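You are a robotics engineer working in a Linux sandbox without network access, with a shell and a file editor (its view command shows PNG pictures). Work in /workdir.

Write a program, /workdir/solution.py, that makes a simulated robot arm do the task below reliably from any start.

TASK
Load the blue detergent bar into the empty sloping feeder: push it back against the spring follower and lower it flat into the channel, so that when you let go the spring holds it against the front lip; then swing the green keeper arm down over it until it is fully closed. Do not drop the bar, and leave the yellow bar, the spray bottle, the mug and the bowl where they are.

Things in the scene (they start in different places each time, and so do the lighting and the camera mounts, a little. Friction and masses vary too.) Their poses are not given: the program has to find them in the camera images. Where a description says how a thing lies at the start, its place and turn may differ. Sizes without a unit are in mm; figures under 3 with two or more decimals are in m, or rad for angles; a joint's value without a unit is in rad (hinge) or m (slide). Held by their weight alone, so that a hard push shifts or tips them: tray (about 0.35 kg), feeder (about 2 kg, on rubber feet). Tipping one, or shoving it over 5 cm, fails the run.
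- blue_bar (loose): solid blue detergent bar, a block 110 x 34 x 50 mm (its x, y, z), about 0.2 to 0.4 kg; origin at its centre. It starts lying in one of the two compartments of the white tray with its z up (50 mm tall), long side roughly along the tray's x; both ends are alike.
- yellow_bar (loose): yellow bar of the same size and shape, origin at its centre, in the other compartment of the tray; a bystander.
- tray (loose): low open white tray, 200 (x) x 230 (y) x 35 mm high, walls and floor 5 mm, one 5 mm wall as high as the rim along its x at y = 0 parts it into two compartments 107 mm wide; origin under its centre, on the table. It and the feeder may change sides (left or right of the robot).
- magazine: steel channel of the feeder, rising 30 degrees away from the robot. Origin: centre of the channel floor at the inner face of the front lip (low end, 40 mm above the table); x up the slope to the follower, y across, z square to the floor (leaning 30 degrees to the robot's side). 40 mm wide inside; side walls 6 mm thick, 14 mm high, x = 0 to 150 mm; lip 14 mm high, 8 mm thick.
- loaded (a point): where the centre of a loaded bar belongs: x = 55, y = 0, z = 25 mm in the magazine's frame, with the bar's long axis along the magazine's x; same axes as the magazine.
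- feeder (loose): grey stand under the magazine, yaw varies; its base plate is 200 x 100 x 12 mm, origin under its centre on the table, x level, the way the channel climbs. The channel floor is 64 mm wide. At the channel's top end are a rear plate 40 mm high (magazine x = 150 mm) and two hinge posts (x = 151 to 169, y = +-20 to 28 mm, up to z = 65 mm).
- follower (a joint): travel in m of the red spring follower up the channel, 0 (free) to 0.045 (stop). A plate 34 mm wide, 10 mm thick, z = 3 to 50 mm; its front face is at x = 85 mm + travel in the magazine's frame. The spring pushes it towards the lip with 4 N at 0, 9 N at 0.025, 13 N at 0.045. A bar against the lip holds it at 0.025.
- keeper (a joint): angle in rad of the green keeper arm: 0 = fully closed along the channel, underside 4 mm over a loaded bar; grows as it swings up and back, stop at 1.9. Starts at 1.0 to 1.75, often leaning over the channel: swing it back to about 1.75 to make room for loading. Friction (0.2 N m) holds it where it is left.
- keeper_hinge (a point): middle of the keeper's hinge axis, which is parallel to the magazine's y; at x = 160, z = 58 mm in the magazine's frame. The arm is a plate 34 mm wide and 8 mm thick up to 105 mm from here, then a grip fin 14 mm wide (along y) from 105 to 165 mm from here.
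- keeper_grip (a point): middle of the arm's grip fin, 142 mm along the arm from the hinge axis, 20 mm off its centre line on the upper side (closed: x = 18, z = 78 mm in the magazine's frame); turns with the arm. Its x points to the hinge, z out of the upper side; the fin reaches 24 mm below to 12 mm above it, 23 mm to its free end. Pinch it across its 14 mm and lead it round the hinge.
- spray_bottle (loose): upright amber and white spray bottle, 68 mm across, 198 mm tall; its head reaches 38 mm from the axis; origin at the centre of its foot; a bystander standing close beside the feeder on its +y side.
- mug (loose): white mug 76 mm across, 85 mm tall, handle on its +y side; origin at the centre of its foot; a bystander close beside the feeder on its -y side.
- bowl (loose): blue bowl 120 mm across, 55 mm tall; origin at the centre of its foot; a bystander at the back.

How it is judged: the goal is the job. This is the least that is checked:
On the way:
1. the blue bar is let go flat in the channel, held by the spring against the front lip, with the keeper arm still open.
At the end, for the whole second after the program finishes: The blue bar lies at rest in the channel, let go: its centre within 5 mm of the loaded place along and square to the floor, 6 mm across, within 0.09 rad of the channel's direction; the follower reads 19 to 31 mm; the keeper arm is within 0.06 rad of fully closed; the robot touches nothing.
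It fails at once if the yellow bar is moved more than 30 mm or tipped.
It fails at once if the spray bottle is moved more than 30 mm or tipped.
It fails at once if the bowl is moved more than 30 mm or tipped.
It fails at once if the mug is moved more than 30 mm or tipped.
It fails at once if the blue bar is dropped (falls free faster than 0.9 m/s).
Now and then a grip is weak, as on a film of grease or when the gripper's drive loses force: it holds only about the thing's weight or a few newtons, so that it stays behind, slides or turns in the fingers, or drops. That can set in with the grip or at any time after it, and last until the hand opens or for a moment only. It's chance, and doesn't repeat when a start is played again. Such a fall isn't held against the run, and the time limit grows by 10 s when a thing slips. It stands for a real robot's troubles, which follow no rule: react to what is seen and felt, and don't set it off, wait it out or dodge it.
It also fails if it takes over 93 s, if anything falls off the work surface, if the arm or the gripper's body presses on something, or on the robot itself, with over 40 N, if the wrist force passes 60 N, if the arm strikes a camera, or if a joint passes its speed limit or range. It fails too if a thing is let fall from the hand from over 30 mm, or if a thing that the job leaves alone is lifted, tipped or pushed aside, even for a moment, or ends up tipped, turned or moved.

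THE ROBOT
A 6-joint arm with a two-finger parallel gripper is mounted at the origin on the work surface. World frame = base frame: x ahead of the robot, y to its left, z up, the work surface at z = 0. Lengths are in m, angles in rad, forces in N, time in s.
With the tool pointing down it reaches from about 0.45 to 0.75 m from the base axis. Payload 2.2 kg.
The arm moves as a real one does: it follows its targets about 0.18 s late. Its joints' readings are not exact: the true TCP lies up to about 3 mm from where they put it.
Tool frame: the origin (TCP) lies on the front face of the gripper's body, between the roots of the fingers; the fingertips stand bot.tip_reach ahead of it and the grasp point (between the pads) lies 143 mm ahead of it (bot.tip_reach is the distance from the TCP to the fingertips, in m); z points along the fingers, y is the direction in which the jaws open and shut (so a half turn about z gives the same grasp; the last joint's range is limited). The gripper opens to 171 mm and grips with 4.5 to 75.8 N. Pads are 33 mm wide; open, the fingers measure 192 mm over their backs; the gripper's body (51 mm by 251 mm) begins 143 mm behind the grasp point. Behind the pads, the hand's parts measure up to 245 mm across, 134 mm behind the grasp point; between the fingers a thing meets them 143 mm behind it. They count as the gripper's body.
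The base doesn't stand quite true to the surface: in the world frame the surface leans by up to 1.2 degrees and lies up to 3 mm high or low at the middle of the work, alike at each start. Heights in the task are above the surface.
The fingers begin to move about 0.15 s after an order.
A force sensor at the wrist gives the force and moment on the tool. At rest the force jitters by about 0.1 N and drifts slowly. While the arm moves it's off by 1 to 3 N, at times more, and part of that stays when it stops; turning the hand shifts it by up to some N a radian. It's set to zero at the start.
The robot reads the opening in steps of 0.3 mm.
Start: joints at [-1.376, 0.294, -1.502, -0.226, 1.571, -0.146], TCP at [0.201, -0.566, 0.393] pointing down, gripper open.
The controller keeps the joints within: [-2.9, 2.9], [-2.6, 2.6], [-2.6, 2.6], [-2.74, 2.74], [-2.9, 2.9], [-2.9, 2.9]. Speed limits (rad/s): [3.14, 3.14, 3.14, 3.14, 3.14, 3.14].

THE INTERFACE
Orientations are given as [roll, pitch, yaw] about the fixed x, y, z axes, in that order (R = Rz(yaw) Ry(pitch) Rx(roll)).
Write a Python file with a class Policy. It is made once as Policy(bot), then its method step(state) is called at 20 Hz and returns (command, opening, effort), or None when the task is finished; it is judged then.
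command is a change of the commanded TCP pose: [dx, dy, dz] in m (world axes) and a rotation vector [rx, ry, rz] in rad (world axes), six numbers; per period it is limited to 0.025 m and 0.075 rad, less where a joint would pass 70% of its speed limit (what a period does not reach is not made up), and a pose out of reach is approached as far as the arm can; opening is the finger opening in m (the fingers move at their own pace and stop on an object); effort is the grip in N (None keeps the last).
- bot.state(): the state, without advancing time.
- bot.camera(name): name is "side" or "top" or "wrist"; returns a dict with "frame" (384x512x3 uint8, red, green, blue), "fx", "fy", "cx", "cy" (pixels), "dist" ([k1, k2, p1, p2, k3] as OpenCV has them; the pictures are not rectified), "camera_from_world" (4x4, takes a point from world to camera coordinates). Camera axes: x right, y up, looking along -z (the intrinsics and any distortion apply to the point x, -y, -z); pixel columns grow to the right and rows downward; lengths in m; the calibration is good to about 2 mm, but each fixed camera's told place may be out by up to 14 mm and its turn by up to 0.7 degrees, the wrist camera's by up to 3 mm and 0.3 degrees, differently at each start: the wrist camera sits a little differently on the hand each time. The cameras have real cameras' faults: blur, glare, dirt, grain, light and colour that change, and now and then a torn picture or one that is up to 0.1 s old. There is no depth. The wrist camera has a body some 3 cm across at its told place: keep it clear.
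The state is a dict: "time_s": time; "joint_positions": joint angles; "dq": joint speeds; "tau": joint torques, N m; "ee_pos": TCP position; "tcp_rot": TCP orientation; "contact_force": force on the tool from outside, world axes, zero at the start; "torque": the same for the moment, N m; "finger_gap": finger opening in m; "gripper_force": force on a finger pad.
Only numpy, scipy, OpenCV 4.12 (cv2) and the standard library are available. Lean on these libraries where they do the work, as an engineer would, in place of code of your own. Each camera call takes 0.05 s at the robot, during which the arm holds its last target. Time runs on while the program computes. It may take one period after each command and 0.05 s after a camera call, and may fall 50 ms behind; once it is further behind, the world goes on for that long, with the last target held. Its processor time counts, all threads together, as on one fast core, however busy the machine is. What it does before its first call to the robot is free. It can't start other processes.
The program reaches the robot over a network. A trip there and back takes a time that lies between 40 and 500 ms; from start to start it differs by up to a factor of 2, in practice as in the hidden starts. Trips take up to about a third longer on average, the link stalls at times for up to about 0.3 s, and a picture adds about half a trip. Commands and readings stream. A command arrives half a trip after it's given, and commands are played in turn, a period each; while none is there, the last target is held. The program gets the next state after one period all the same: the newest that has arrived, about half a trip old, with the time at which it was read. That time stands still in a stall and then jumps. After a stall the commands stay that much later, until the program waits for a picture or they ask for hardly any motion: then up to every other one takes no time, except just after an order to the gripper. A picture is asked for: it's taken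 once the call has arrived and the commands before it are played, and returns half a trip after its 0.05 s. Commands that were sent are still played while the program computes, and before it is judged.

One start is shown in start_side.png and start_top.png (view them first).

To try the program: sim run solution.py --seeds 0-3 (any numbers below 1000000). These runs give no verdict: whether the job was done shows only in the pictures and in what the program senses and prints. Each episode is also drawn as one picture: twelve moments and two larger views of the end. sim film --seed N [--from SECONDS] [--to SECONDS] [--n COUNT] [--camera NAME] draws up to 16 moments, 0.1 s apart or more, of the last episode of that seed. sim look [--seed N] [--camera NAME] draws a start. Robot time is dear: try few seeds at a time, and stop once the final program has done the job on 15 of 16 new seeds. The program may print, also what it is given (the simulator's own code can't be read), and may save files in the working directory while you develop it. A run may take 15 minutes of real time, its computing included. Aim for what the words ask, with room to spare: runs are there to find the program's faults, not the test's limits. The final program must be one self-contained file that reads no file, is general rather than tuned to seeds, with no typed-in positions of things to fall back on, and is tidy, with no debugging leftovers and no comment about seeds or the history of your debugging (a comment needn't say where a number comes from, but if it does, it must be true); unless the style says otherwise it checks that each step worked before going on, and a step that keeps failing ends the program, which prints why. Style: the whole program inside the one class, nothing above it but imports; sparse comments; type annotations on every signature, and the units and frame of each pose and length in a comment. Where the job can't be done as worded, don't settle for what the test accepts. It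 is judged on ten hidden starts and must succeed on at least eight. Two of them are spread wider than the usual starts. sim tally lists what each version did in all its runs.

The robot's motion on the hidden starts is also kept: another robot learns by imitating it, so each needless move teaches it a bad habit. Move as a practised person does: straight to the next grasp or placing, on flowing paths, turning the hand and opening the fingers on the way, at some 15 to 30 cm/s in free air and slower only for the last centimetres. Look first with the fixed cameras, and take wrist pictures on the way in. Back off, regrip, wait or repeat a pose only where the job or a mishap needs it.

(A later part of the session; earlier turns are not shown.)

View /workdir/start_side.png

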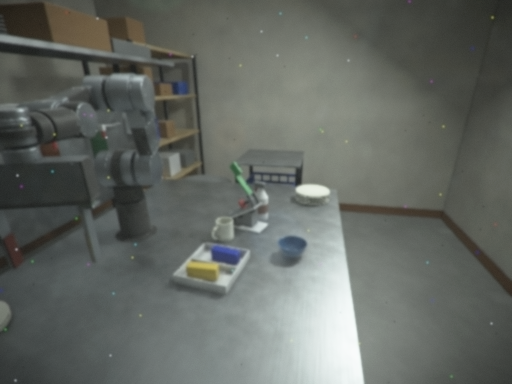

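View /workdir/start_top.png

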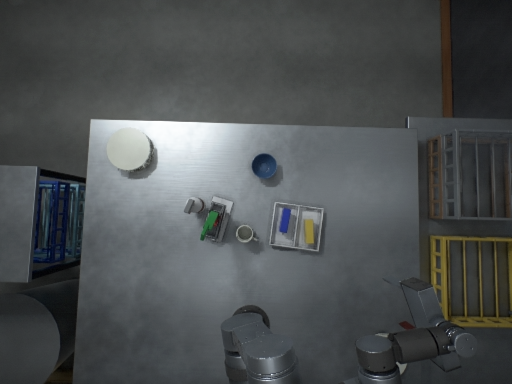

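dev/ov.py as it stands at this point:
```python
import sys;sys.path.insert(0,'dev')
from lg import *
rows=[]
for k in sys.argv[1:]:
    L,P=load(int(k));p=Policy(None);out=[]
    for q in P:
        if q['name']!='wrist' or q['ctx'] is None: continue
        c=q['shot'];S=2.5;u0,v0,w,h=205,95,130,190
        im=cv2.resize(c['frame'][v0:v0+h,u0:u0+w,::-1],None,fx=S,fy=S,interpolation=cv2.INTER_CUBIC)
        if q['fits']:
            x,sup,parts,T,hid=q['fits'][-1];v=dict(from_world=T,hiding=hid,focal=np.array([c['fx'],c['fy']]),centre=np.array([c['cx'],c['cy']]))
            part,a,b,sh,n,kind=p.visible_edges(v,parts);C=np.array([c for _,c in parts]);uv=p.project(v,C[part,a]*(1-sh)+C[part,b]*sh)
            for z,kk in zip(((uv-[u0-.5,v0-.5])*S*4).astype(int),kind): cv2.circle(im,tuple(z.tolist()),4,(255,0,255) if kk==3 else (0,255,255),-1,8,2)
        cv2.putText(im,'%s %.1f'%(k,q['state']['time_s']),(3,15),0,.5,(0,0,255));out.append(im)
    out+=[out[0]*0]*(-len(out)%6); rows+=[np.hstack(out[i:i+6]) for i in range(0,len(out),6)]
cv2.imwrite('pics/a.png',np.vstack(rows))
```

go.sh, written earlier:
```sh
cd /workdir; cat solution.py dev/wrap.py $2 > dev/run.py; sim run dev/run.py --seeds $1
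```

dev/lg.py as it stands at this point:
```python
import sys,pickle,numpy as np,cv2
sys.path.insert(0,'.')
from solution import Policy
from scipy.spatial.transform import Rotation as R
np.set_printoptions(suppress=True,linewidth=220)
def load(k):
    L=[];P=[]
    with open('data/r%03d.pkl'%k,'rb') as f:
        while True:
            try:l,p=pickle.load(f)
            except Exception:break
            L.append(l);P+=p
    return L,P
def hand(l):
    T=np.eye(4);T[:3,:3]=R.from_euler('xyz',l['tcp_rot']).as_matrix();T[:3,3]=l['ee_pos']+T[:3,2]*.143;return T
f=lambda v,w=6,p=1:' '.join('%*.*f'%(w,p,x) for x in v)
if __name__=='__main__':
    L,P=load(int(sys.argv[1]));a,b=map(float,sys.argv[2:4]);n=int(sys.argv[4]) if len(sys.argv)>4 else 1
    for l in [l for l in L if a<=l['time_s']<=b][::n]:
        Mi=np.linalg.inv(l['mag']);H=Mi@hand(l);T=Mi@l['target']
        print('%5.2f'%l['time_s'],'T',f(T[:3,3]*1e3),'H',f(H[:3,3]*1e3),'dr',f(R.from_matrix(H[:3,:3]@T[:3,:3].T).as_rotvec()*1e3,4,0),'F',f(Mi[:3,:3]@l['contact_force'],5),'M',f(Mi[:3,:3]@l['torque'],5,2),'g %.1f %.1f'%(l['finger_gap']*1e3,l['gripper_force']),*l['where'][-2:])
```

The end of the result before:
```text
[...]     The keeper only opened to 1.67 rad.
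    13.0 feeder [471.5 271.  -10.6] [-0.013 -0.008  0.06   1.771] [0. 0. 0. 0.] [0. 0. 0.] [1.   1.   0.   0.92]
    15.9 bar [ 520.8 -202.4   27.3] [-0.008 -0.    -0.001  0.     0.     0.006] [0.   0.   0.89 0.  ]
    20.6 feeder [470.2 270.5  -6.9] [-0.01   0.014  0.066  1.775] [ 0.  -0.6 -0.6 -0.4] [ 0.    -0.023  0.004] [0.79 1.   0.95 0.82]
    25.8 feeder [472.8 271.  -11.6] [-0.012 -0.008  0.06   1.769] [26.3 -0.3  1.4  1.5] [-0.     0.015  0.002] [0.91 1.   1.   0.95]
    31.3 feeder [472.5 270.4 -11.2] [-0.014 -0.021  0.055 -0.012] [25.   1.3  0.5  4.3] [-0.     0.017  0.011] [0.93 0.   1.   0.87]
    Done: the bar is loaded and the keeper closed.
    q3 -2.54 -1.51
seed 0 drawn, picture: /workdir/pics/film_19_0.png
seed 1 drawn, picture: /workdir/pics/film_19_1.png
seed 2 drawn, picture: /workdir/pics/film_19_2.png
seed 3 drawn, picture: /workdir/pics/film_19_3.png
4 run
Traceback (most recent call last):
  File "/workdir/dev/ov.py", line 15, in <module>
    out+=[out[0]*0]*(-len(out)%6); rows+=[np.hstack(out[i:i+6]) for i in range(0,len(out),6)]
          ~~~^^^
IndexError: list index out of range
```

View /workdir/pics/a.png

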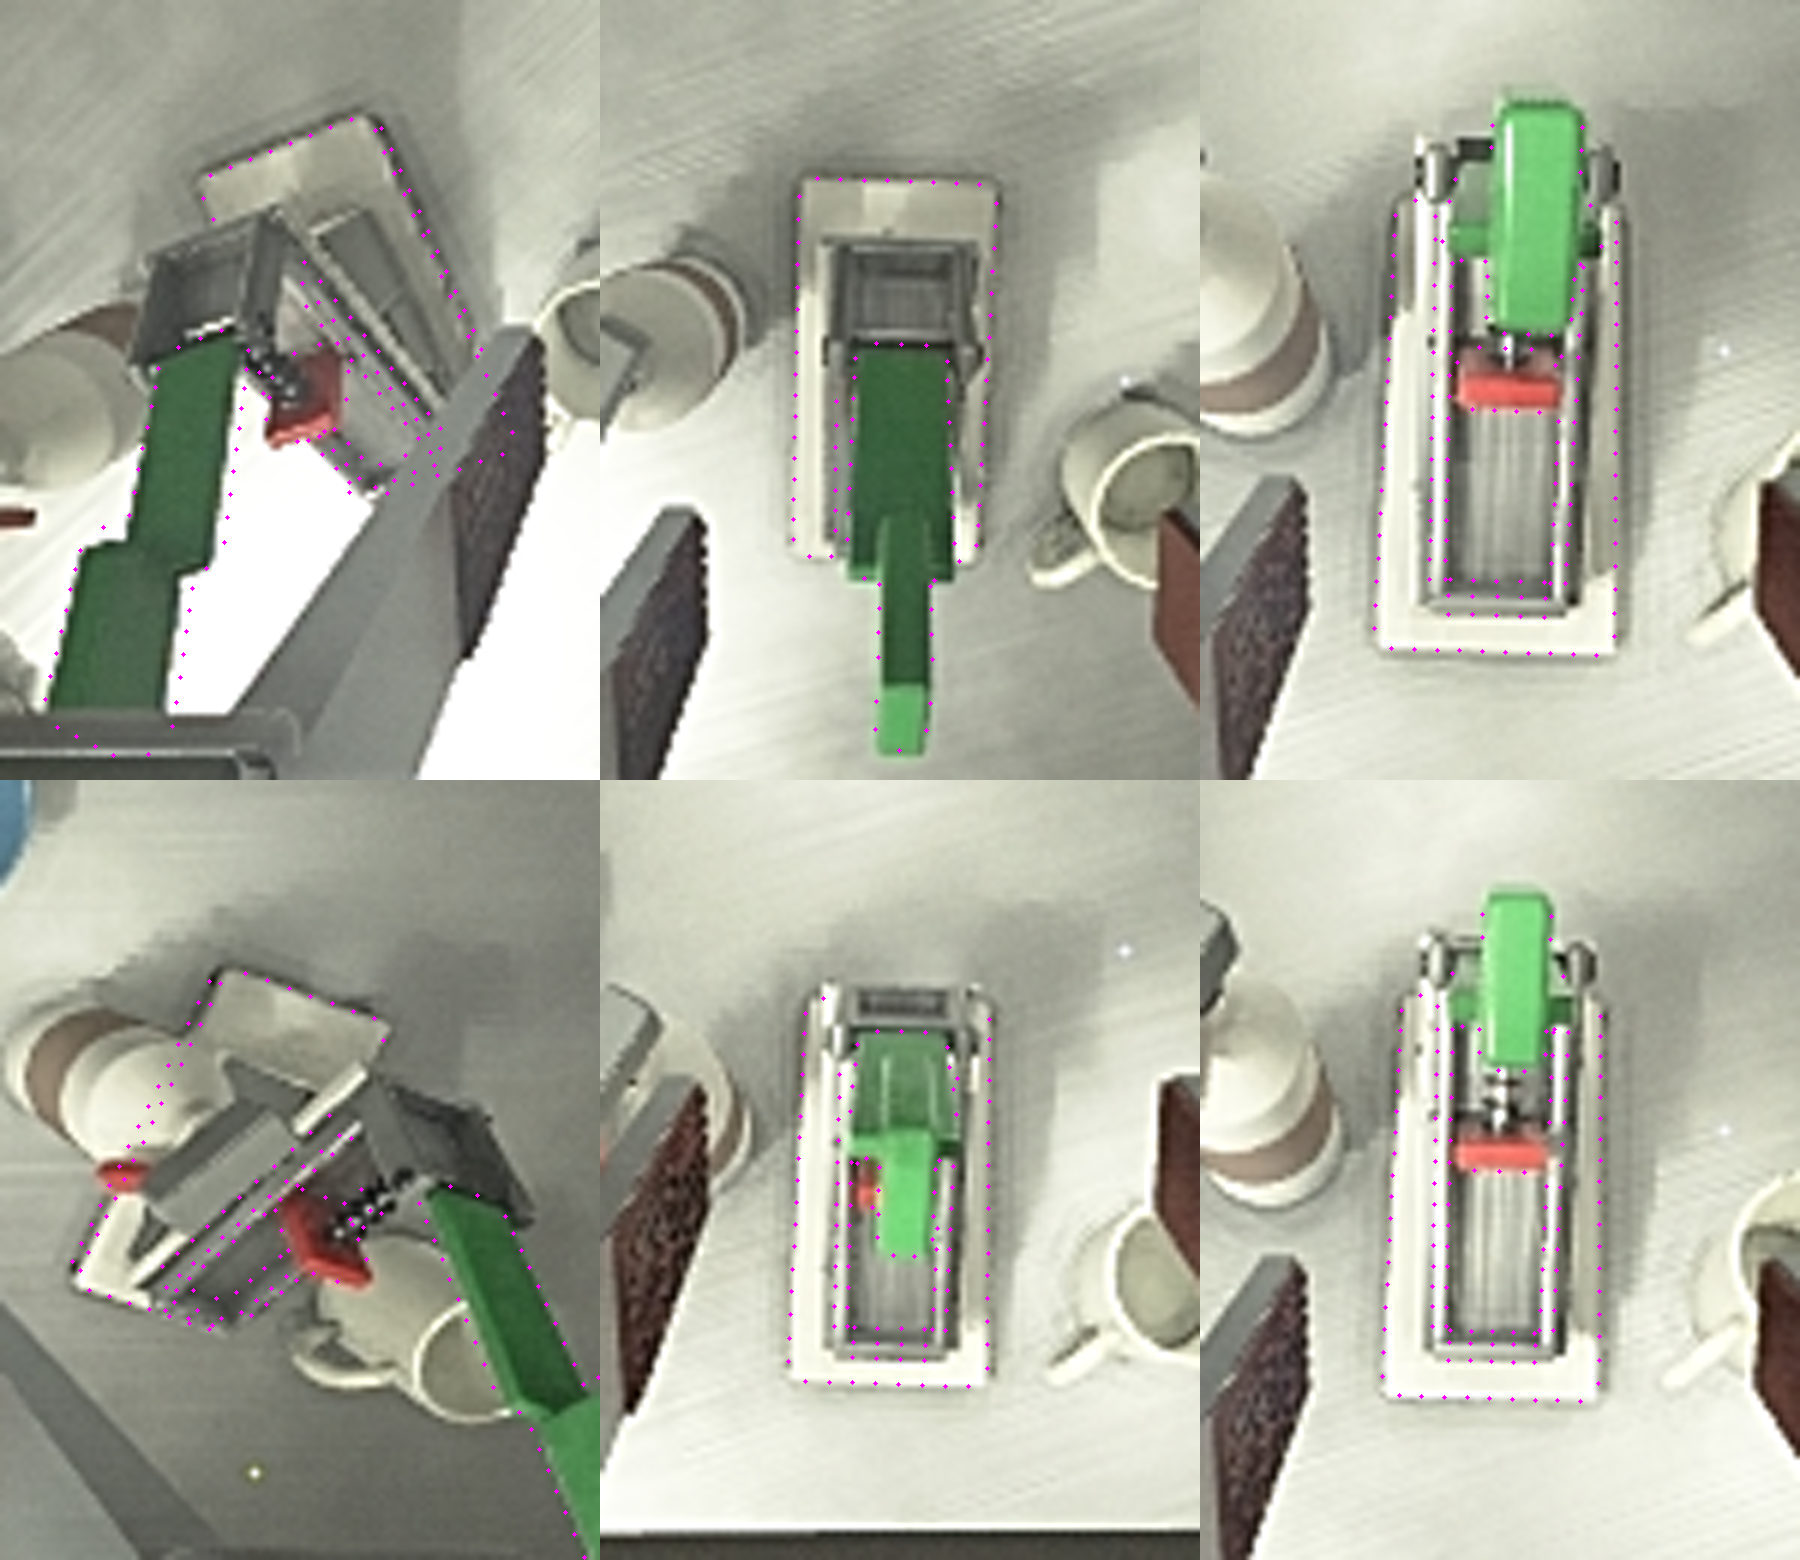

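```bash
cd /workdir; python3 - <<'E'
s=open('dev/wrap.py').read()
i=s.index("s.k=len");j=s.index("\n",i)
s=s[:i]+"""s.k=0
        while True:
            try: s.f=open('data/r%03d.pkl'%s.k,'xb',buffering=0);break
            except FileExistsError: s.k+=1
        print('log',s.k)"""+s[j:]
open('dev/wrap.py','w').write(s)
E
rm data/r001.pkl; sh dev/go.sh 1;  python3 dev/ov.py 0 1 2
```

View /workdir/pics/a.png

View /workdir/pics/film_19_1.png

```text
seed 1: ran (31.67 s, 0.11 s of it while the program computed)
  peaks (forces smoothed over 0.04 s; joint_speed as a share of its limit): {'wrist_N': 21.23, 'joint_speed': 0.47}
  printed:
    log 1
    4.5 feeder [538.8 229.8 -11.3] [-0.009 -0.018  0.31   1.131] [0. 0. 0. 0.] [0. 0. 0.] [0.95 0.   0.   0.98]
    9.0 feeder [538.5 230.5  -9.5] [-0.012 -0.012  0.306  1.729] [0. 0. 0. 0.] [0. 0. 0.] [0.79 1.   0.   0.98]
    11.2 bar [583.3 -80.4  23.7] [-0.002  0.    -0.003 -0.009  0.     0.007] [0.   0.   0.89 0.  ]
    15.4 feeder [538.6 229.5  -6.4] [-0.021  0.012  0.316  1.719] [ 0.  -0.3 -0.1 -0.7] [ 0.    -0.04  -0.002] [0.86 0.95 1.   0.87]
    21.1 feeder [541.6 229.1  -6.7] [-0.02  -0.004  0.323  1.677] [25.  -2.6  1.  -0.1] [-0.    -0.007  0.008] [0.69 0.   1.   0.85]
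    26.4 feeder [541.5 230.   -9.5] [-0.013 -0.016  0.317  0.052] [25.   0.3  2.3  2.8] [-0.     0.002  0.016] [0.93 0.   0.94 0.88]
    The keeper only closed to 0.05 rad.
    30.3 feeder [541.4 230.4 -10.2] [-0.011 -0.012  0.316  0.002] [25.   2.2  2.9  3.4] [-0.001  0.006  0.033] [0.94 0.   0.93 0.89]
    Done: the bar is loaded and the keeper closed.
    q3 -2.47 -1.48
seed 1 drawn, picture: /workdir/pics/film_20_1.png
1 run
```

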